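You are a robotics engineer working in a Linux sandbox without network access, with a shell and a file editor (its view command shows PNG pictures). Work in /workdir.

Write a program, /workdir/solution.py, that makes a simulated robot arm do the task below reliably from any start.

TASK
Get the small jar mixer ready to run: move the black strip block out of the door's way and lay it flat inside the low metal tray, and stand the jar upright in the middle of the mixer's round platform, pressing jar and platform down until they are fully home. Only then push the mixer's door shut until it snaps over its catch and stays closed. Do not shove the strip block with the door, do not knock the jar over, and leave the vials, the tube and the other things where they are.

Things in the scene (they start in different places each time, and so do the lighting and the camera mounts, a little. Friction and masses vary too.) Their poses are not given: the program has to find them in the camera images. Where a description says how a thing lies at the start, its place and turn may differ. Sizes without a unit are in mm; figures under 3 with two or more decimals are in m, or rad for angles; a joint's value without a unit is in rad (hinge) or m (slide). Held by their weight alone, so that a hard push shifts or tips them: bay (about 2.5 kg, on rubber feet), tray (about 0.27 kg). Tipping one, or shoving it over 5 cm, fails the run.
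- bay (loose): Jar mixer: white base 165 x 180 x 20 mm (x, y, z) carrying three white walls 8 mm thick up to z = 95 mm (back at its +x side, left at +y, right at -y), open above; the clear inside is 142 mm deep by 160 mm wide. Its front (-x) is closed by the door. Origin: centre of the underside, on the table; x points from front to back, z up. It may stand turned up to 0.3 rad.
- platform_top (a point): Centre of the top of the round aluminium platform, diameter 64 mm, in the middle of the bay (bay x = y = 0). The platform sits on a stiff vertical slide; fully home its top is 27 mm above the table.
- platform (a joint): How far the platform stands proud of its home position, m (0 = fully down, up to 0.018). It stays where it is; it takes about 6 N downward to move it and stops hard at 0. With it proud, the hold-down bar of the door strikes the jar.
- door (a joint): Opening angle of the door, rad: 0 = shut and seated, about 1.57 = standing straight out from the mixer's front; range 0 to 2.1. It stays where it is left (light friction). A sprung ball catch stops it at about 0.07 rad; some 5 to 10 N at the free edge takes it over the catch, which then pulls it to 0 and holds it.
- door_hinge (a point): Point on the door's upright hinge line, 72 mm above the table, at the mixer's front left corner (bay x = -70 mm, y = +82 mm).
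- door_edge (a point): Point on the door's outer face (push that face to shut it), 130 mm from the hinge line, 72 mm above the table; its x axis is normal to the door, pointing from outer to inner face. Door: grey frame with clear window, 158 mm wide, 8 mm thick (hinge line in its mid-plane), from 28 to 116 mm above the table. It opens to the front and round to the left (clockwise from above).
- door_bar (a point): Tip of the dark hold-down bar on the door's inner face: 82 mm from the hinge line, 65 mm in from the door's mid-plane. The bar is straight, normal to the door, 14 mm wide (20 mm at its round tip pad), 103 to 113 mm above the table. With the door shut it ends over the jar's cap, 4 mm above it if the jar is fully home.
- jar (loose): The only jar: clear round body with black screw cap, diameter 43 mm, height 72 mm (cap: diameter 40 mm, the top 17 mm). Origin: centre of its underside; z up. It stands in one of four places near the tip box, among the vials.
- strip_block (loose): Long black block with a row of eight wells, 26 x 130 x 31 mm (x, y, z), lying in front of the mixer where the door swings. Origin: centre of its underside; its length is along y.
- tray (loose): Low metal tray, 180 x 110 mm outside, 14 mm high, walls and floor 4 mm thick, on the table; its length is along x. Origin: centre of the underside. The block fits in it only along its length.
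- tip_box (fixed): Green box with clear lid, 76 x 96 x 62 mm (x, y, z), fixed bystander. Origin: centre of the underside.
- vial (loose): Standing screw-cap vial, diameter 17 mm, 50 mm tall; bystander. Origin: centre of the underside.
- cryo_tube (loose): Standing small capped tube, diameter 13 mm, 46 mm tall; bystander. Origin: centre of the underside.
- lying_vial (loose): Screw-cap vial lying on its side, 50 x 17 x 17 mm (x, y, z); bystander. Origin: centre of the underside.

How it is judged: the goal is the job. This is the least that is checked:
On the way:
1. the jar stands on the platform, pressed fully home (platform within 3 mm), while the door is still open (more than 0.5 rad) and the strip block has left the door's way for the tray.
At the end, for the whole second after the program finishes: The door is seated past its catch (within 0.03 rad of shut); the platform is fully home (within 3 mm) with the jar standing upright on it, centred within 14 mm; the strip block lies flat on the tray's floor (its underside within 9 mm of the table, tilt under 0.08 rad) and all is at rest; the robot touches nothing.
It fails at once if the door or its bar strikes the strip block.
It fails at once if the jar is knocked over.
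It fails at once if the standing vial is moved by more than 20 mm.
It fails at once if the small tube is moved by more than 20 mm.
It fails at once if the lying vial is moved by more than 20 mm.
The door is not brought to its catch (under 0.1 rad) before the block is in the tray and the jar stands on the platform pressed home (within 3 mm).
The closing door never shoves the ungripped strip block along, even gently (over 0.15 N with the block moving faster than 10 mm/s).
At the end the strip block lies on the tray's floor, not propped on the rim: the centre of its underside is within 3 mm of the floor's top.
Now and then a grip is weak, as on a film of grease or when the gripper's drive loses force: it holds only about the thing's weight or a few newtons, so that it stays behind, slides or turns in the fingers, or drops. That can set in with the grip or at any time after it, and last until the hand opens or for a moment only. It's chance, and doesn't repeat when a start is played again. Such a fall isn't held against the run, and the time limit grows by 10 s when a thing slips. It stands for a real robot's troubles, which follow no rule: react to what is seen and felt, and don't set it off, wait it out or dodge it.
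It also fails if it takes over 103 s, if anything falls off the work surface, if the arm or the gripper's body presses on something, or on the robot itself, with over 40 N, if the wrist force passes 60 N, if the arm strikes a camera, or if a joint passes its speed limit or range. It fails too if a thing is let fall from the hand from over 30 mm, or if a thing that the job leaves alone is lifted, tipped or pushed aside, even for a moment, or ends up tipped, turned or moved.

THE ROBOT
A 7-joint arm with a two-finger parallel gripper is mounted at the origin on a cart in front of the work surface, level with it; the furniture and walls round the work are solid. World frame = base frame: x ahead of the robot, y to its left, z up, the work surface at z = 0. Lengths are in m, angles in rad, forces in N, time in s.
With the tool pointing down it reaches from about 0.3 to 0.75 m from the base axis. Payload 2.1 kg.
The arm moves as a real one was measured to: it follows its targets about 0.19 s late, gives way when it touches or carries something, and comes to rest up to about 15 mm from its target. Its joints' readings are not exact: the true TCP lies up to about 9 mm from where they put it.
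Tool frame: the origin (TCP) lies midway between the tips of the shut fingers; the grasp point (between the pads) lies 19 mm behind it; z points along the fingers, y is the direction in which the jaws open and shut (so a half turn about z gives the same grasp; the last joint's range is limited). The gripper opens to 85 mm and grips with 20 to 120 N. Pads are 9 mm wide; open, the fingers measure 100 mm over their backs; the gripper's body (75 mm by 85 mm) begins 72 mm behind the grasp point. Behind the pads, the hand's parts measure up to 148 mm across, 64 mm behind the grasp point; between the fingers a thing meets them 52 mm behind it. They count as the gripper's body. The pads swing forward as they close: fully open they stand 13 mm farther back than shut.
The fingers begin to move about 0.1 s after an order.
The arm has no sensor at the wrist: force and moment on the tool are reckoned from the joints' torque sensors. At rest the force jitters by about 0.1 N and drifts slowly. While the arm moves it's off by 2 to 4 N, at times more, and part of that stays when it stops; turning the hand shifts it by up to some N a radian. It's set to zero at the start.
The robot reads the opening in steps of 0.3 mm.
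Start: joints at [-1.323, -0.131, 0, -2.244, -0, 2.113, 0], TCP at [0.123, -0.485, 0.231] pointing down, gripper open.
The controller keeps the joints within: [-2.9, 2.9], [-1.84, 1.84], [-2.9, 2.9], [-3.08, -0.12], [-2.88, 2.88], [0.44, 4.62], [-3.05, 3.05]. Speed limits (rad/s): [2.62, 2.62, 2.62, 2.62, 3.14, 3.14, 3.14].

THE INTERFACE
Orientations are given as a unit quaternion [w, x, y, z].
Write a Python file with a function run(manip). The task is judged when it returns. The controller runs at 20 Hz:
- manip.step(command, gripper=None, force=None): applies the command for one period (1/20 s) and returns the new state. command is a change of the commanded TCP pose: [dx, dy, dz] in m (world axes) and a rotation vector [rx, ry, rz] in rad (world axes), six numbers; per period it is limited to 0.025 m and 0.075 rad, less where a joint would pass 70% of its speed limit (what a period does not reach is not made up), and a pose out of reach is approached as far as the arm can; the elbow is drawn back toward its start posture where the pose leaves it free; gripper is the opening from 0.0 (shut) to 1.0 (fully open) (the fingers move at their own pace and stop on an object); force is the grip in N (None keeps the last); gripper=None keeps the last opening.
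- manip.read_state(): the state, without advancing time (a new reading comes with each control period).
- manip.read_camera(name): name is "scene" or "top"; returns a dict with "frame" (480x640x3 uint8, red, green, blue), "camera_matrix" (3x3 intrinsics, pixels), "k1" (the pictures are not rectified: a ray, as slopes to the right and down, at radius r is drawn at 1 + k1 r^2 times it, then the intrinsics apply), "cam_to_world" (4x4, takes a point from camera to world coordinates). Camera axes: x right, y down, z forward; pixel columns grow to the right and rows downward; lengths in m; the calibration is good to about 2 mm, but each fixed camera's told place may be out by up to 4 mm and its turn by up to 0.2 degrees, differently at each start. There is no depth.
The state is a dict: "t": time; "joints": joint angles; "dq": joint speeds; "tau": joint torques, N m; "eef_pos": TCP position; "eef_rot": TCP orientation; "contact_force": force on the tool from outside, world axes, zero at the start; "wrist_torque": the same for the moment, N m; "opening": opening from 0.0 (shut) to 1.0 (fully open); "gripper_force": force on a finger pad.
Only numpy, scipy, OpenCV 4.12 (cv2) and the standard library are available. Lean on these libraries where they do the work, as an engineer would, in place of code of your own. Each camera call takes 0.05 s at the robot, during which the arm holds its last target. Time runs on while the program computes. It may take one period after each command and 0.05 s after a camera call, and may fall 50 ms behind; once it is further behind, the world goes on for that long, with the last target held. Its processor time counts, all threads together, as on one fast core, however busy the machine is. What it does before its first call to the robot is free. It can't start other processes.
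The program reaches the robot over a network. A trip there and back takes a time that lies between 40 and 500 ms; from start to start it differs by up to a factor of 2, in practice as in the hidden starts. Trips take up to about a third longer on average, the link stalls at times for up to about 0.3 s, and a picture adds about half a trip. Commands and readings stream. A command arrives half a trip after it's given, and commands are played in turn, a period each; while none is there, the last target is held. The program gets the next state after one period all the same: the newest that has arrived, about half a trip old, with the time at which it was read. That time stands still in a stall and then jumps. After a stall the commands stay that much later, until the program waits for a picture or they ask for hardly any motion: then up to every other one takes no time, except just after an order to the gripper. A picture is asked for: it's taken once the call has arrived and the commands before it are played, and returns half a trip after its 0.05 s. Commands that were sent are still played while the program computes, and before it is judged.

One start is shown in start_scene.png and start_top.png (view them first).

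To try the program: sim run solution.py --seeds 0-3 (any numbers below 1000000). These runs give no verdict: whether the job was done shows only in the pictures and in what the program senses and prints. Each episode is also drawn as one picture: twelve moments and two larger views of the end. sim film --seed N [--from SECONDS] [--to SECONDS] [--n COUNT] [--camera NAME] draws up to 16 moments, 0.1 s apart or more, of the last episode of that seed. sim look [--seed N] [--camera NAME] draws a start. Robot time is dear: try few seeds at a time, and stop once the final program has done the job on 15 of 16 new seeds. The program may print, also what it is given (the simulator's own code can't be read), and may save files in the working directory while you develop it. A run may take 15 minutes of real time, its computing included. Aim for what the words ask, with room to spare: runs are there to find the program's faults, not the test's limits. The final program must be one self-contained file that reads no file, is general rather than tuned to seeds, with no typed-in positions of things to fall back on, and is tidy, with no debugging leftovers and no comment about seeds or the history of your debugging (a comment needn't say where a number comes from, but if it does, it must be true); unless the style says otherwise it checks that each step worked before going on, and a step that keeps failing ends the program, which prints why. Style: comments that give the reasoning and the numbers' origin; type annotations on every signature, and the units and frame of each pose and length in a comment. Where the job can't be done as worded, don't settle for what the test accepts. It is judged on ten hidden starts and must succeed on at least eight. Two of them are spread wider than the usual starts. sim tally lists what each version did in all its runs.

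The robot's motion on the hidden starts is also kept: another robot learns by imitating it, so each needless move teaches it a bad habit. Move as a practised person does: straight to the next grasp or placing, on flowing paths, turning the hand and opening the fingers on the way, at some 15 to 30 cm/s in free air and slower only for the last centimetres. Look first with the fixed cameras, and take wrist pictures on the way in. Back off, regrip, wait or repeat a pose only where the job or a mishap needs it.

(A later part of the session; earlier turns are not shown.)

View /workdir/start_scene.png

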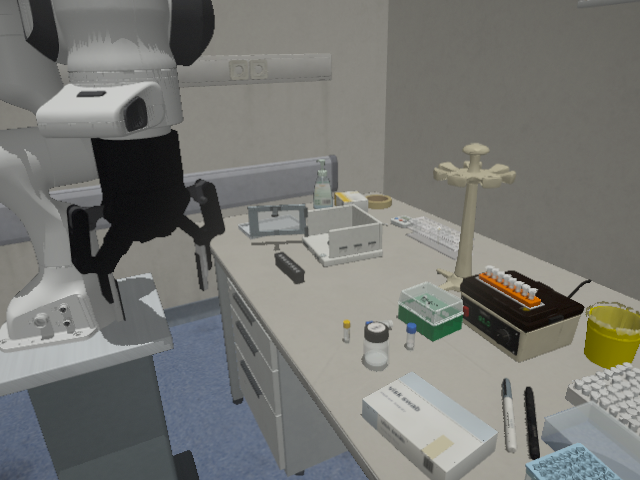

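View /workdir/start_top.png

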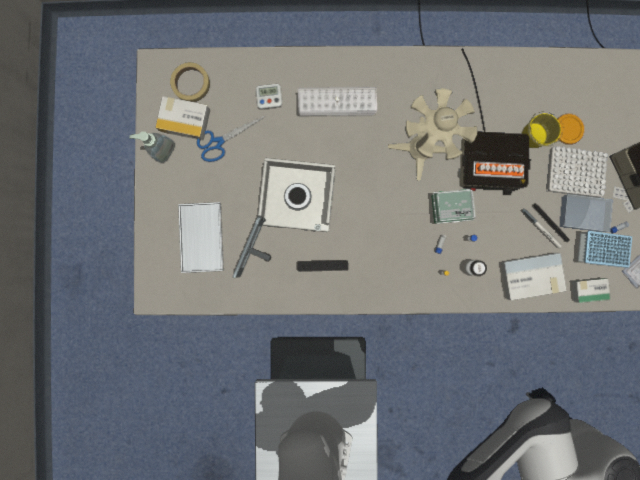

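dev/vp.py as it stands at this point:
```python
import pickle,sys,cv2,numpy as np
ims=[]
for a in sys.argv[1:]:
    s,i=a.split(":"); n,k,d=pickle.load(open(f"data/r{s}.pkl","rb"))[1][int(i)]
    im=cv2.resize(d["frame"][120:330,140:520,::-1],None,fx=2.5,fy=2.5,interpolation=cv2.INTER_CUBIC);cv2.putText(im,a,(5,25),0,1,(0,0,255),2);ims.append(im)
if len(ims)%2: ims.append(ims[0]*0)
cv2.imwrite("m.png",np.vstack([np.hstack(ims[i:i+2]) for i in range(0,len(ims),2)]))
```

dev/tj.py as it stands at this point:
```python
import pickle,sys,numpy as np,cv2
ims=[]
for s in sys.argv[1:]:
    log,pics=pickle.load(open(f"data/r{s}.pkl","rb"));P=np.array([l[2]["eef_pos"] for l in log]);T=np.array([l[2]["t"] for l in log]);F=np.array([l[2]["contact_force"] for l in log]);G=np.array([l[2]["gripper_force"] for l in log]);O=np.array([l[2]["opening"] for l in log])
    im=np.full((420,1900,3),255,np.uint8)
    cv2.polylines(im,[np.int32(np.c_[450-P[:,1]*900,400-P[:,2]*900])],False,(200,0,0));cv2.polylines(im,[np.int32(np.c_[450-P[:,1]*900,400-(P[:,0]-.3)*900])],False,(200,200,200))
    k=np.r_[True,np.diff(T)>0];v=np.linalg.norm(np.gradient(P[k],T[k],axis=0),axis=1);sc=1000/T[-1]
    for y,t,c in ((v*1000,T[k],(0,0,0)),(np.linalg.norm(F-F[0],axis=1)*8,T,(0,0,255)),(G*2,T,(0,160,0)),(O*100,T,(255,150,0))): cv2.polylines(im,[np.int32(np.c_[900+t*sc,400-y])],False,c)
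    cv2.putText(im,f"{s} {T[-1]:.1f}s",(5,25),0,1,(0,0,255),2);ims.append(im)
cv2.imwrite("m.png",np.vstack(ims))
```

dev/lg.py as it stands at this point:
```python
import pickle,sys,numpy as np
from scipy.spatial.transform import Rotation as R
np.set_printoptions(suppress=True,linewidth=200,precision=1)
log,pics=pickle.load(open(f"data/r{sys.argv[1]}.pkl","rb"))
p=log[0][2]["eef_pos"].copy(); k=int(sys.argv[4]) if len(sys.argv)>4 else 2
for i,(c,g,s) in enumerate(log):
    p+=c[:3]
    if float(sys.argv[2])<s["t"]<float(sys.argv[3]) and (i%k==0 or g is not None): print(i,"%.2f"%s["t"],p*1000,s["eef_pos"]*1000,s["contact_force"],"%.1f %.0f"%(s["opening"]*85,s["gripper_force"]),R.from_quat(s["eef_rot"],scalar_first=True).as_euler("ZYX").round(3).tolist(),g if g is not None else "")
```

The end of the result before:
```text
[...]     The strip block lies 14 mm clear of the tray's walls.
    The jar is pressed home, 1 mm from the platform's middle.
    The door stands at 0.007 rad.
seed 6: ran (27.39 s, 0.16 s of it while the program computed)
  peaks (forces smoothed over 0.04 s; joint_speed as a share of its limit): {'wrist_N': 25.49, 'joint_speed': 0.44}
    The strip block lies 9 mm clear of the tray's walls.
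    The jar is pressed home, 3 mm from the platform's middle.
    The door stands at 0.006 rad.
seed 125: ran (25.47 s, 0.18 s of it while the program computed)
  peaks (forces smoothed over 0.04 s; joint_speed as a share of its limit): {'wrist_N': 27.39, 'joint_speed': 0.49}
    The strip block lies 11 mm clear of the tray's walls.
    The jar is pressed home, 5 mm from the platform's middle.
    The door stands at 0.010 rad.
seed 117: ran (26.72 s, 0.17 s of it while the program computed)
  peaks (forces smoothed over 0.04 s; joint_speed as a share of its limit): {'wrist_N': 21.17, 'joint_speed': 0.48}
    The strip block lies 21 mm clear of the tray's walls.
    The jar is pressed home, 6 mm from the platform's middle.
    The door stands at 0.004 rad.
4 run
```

View /workdir/m.png

```bash
cd /workdir; python3 dev/vp.py 100:0 100:1 100:2 100:3; cp m.png m1.png; python3 dev/tj.py 100 6 125 117; python3 dev/lg.py 100 6 10.5 2; sim film --seed 100 --from 6 --to 10.5 --n 12 --camera scene
```

View /workdir/m1.png

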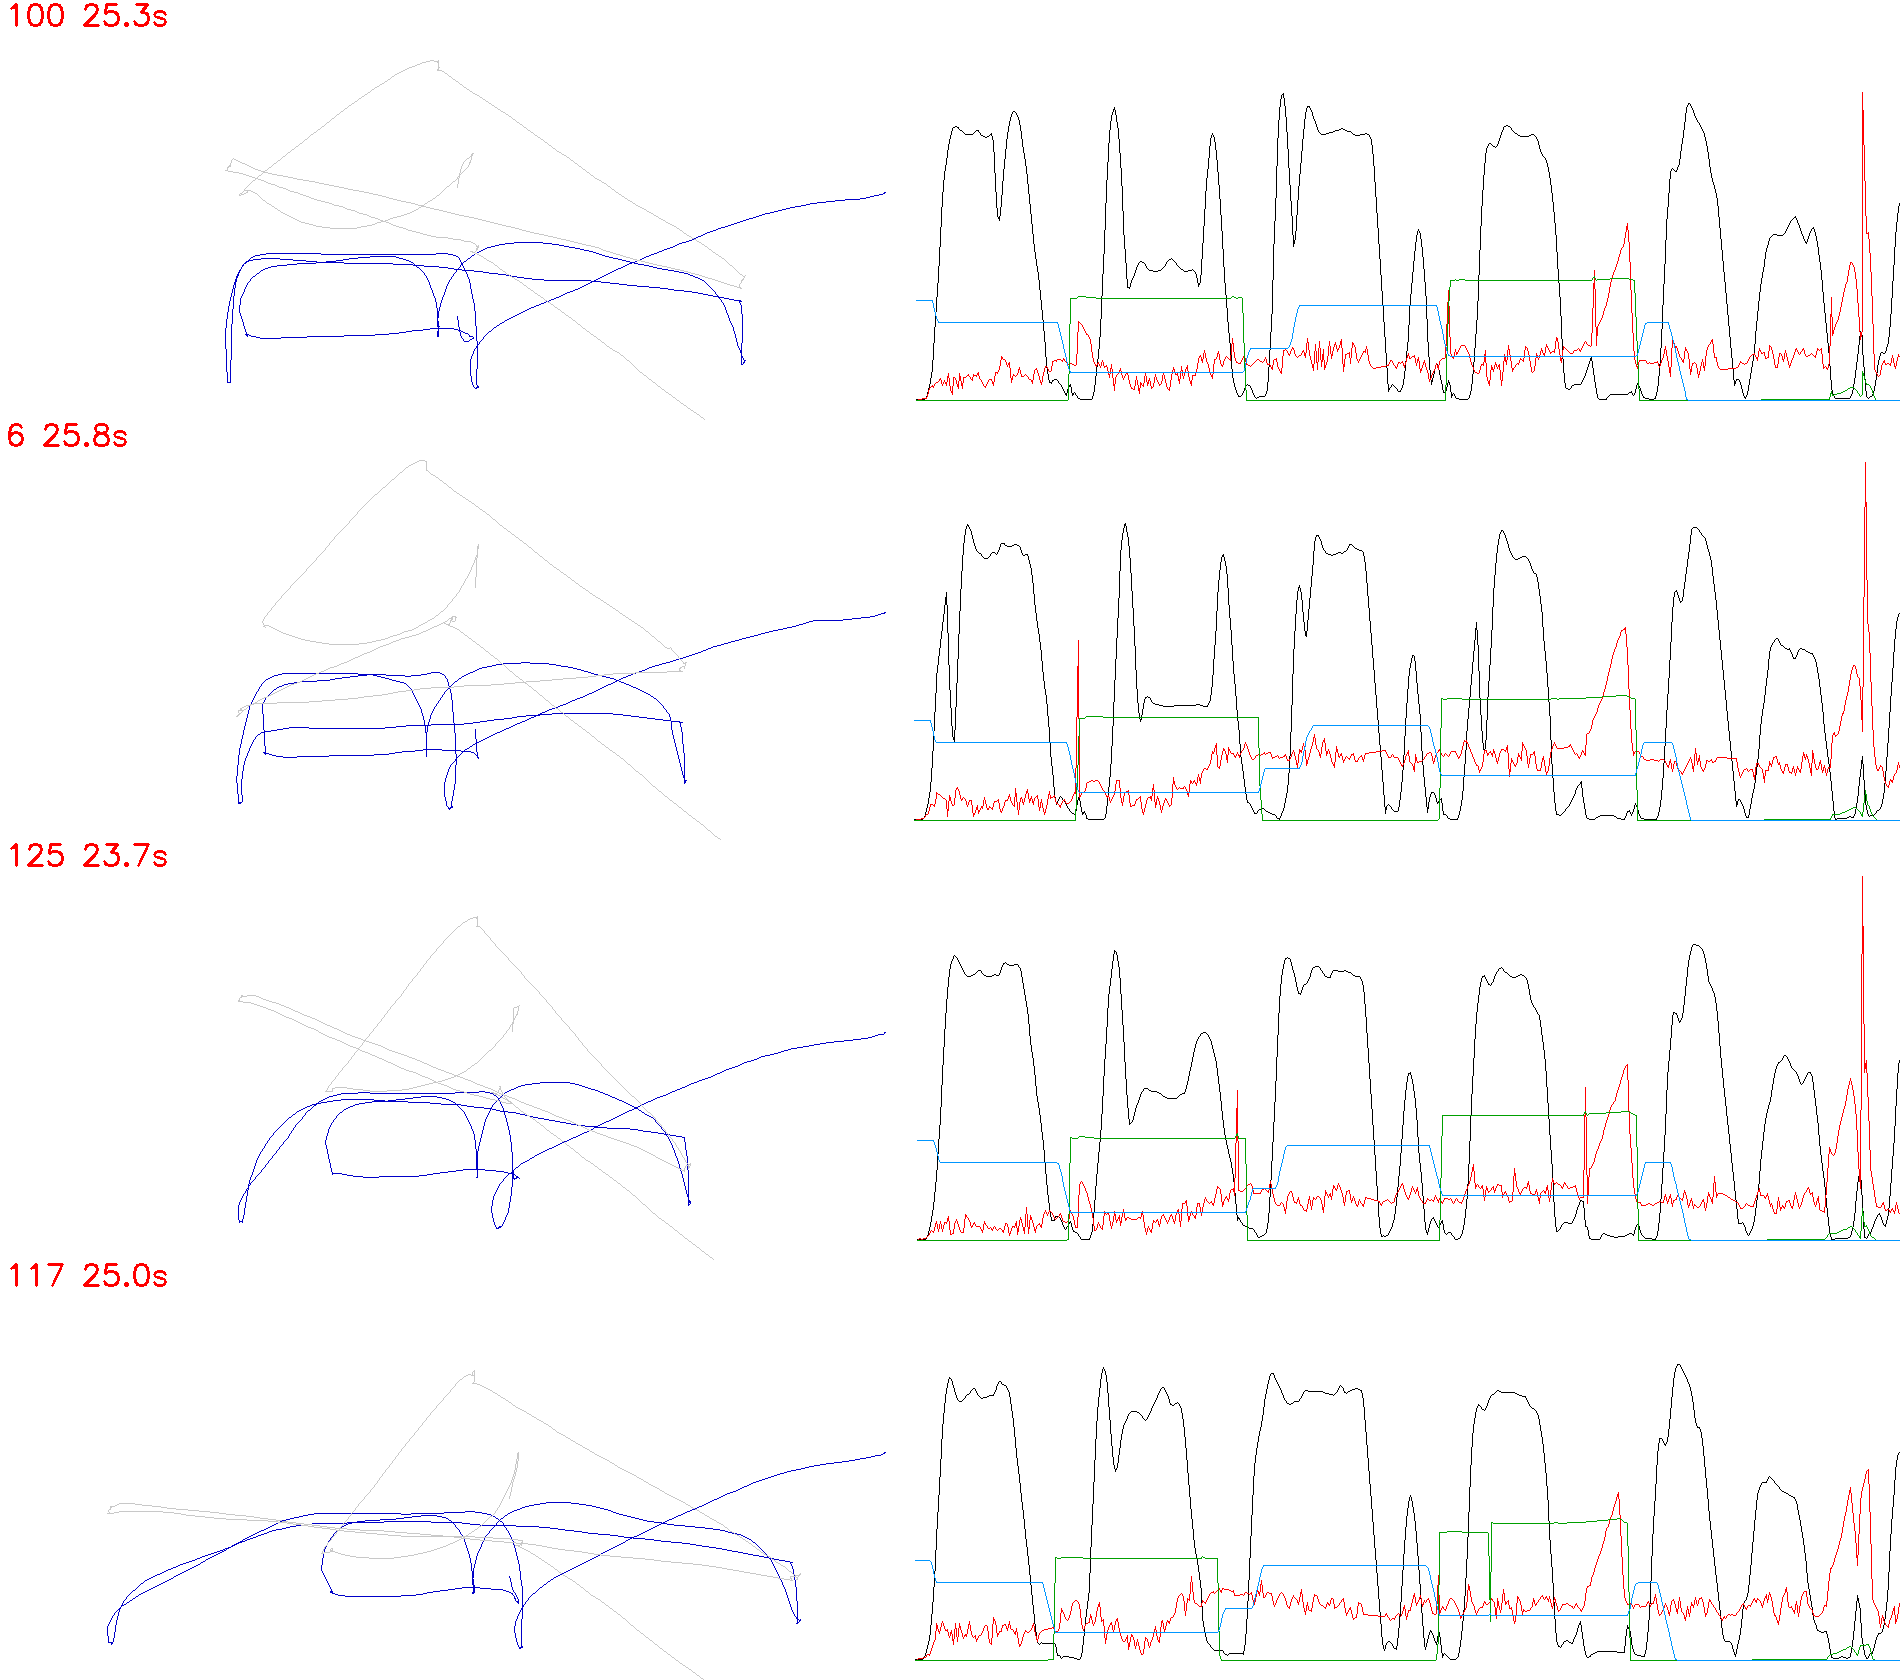

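```text
112 6.01 [505.7  77.7 164.9] [482.7  23.7 161.7] [-1.7  1.5  0.1] 23.5 51 [-1.634, -0.011, 3.137] 
114 6.10 [510.1  90.3 165. ] [485.7  35.9 161.3] [0.1 1.9 1.2] 23.5 51 [-1.549, -0.008, 3.136] 
116 6.21 [514.5 103.  165. ] [490.   50.1 161.3] [-0.8  3.2  1.3] 23.5 51 [-1.447, -0.004, 3.136] 
118 6.33 [518.7 116.3 165. ] [495.1  64.7 161.6] [-2.5  1.1  0.3] 23.5 51 [-1.337, -0.002, 3.137] 
120 6.42 [522.7 130.2 165.1] [499.2  75.8 161.8] [-1.4  1.1  0.4] 23.5 51 [-1.251, -0.001, 3.137] 
122 6.50 [526.7 144.1 165.2] [502.8  85.9 161.9] [0.8 1.6 2. ] 23.5 51 [-1.172, -0.0, 3.137] 
124 6.61 [530.9 156.7 165.2] [507.5  99.  161.9] [0.1 1.1 1.8] 23.5 51 [-1.069, 0.0, 3.138] 
126 6.72 [535.2 169.3 165.3] [512.1 112.6 162. ] [ 2.   0.4 -1.1] 23.5 51 [-0.965, 0.001, 3.138] 
128 6.83 [539.5 181.8 165.3] [516.6 126.9 162.1] [ 0.4  0.8 -0.8] 23.5 51 [-0.861, 0.001, 3.138] 
130 6.92 [543.8 194.3 165.3] [520.5 140.4 162.2] [ 2.9  2.6 -1.2] 23.5 51 [-0.764, 0.001, 3.139] 
132 7.02 [548.  206.8 165.3] [524.2 152.4 162.3] [2.6 2.  0.1] 23.5 51 [-0.676, 0.001, 3.139] 
134 7.12 [551.9 219.3 163.4] [528.3 165.  162.4] [ 3.6  2.1 -0.6] 23.5 51 [-0.581, 0.001, 3.139] 
136 7.21 [558.4 228.  156.3] [532.2 176.2 162.5] [2.7 1.9 0.3] 23.5 51 [-0.495, 0.002, 3.14] 
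138 7.31 [563.9 239.8 141.1] [536.5 188.3 162.6] [1.5 2.7 0.1] 23.5 51 [-0.4, 0.002, 3.14] 
140 7.42 [562.9 246.4 115.3] [541.1 201.6 162.5] [ 1.5  2.5 -0.9] 23.5 51 [-0.298, 0.002, 3.141] 
142 7.53 [562.7 249.9  90. ] [545.8 214.6 161. ] [2.1 3.6 0.4] 23.5 51 [-0.199, 0.0, -3.141] 
144 7.60 [562.6 251.1  67.7] [548.4 222.  157.6] [2.2 3.5 3.6] 23.5 51 [-0.138, 0.001, -3.141] 
146 7.72 [562.8 251.   50.7] [552.1 232.6 145.2] [4.  4.5 1.7] 23.5 51 [-0.059, 0.0, -3.138] 
148 7.80 [563.4 250.7  38.1] [553.3 239.4 129. ] [0.7 4.1 1.2] 23.5 51 [-0.017, 0.0, -3.134] 
150 7.91 [565.5 250.8  29.7] [554.3 246.1 102. ] [ 1.6  2.2 -0.5] 23.5 51 [0.015, 0.003, -3.13] 
152 8.02 [566.7 250.5  23.3] [554.8 248.9  73.7] [ 2.8  4.3 -0.9] 23.5 51 [0.025, 0.008, -3.129] 
154 8.12 [566.9 250.1  19.5] [554.8 248.9  51.4] [ 3.1  3.3 -1.2] 23.5 51 [0.028, 0.012, -3.129] 
156 8.22 [566.6 250.7  18.2] [555.2 247.9  34.3] [ 3.3  3.8 -0.2] 23.5 51 [0.029, 0.012, -3.13] 
158 8.32 [566.4 251.7  18. ] [556.  247.2  24.9] [ 4.   2.9 -1.5] 23.5 51 [0.029, 0.01, -3.131] 
160 8.43 [566.9 251.4  18.5] [556.6 246.7  19.7] [0.2 4.4 6.3] 23.5 52 [0.029, 0.008, -3.133] 0.5176470588235293
162 8.53 [567.6 251.4  20.2] [558.  247.1  19.8] [ 2.   4.3 -0. ] 23.5 51 [0.03, 0.004, -3.134] 
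164 8.62 [567.3 251.3  20.2] [558.2 247.   19.6] [1.8 3.8 1.9] 23.5 51 [0.032, 0.003, -3.136] 
166 8.72 [567.  251.2  20. ] [558.6 246.5  19.6] [2.8 4.8 0.4] 25.1 21 [0.034, 0.002, -3.136] 
168 8.80 [565.8 250.4  20. ] [559.1 245.5  19.5] [2.2 3.9 0. ] 36.9 0 [0.036, 0.002, -3.138] 
170 8.93 [560.5 247.   22. ] [560.5 244.5  19.8] [2.5 3.6 0.3] 44.0 0 [0.037, -0.001, -3.14] 
172 9.03 [557.4 245.8  33.6] [560.8 244.4  19.8] [2.3 4.4 0.6] 44.0 0 [0.038, -0.001, -3.141] 
174 9.10 [559.1 244.8  56.1] [560.7 244.5  19.7] [2.1 4.5 0.8] 44.0 0 [0.038, -0.001, -3.141] 
176 9.22 [561.9 243.4  84. ] [560.5 244.5  19.3] [2.4 4.1 1.4] 44.0 0 [0.039, -0.0, 3.141] 
178 9.31 [561.4 243.7 110.9] [560.3 244.2  19.1] [2.7 3.5 0.8] 44.0 0 [0.039, 0.0, 3.14] 
180 9.43 [560.5 239.9 134.2] [559.5 243.9  23.8] [ 1.7  3.4 -0.4] 44.0 0 [0.041, 0.006, 3.136] 
182 9.53 [553.7 232.5 147.8] [561.8 243.5  39.1] [ 2.1  4.5 -1.5] 44.0 0 [0.039, 0.006, 3.134] 
183 9.57 [550.3 227.  152.4] [563.4 243.1  48.8] [ 2.1  3.8 -0.1] 44.0 0 [0.038, 0.006, 3.133] 0.9411764705882353
184 9.62 [546.6 219.3 155. ] [565.3 242.6  62.4] [2.4 3.  0.1] 44.0 0 [0.037, 0.004, 3.132] 
186 9.72 [543.6 200.5 157.8] [567.7 241.8  92.9] [3.2 5.1 1.4] 44.0 0 [0.036, 0.001, 3.132] 
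188 9.82 [540.7 177.2 158.7] [567.2 239.2 121.8] [2.5 5.1 2.2] 44.0 0 [0.034, -0.002, 3.131] 
190 9.93 [534.7 151.4 158.4] [563.9 233.1 144.5] [1.5 5.1 3.9] 53.5 0 [0.034, -0.003, 3.131] 
192 10.03 [529.1 125.5 158.1] [559.9 222.7 154.9] [3.1 3.9 2.4] 68.6 0 [0.036, -0.007, 3.132] 
194 10.12 [523.7  99.6 157.5] [553.1 204.8 157.1] [1.4 5.4 0.4] 79.9 0 [0.036, -0.002, 3.13] 
196 10.22 [518.3  73.8 156.3] [548.2 183.  156.1] [0.9 6.  1.5] 79.9 0 [0.034, 0.0, 3.13] 
198 10.32 [513.1  47.9 154.5] [542.5 152.7 153.9] [1.8 7.  2.4] 79.9 0 [0.03, 0.004, 3.13] 
200 10.42 [507.9  22.  151.9] [537.4 126.4 152.5] [2.4 3.6 2.2] 79.9 0 [0.027, 0.006, 3.13] 
picture: /workdir/pics/part_0_100.png
```

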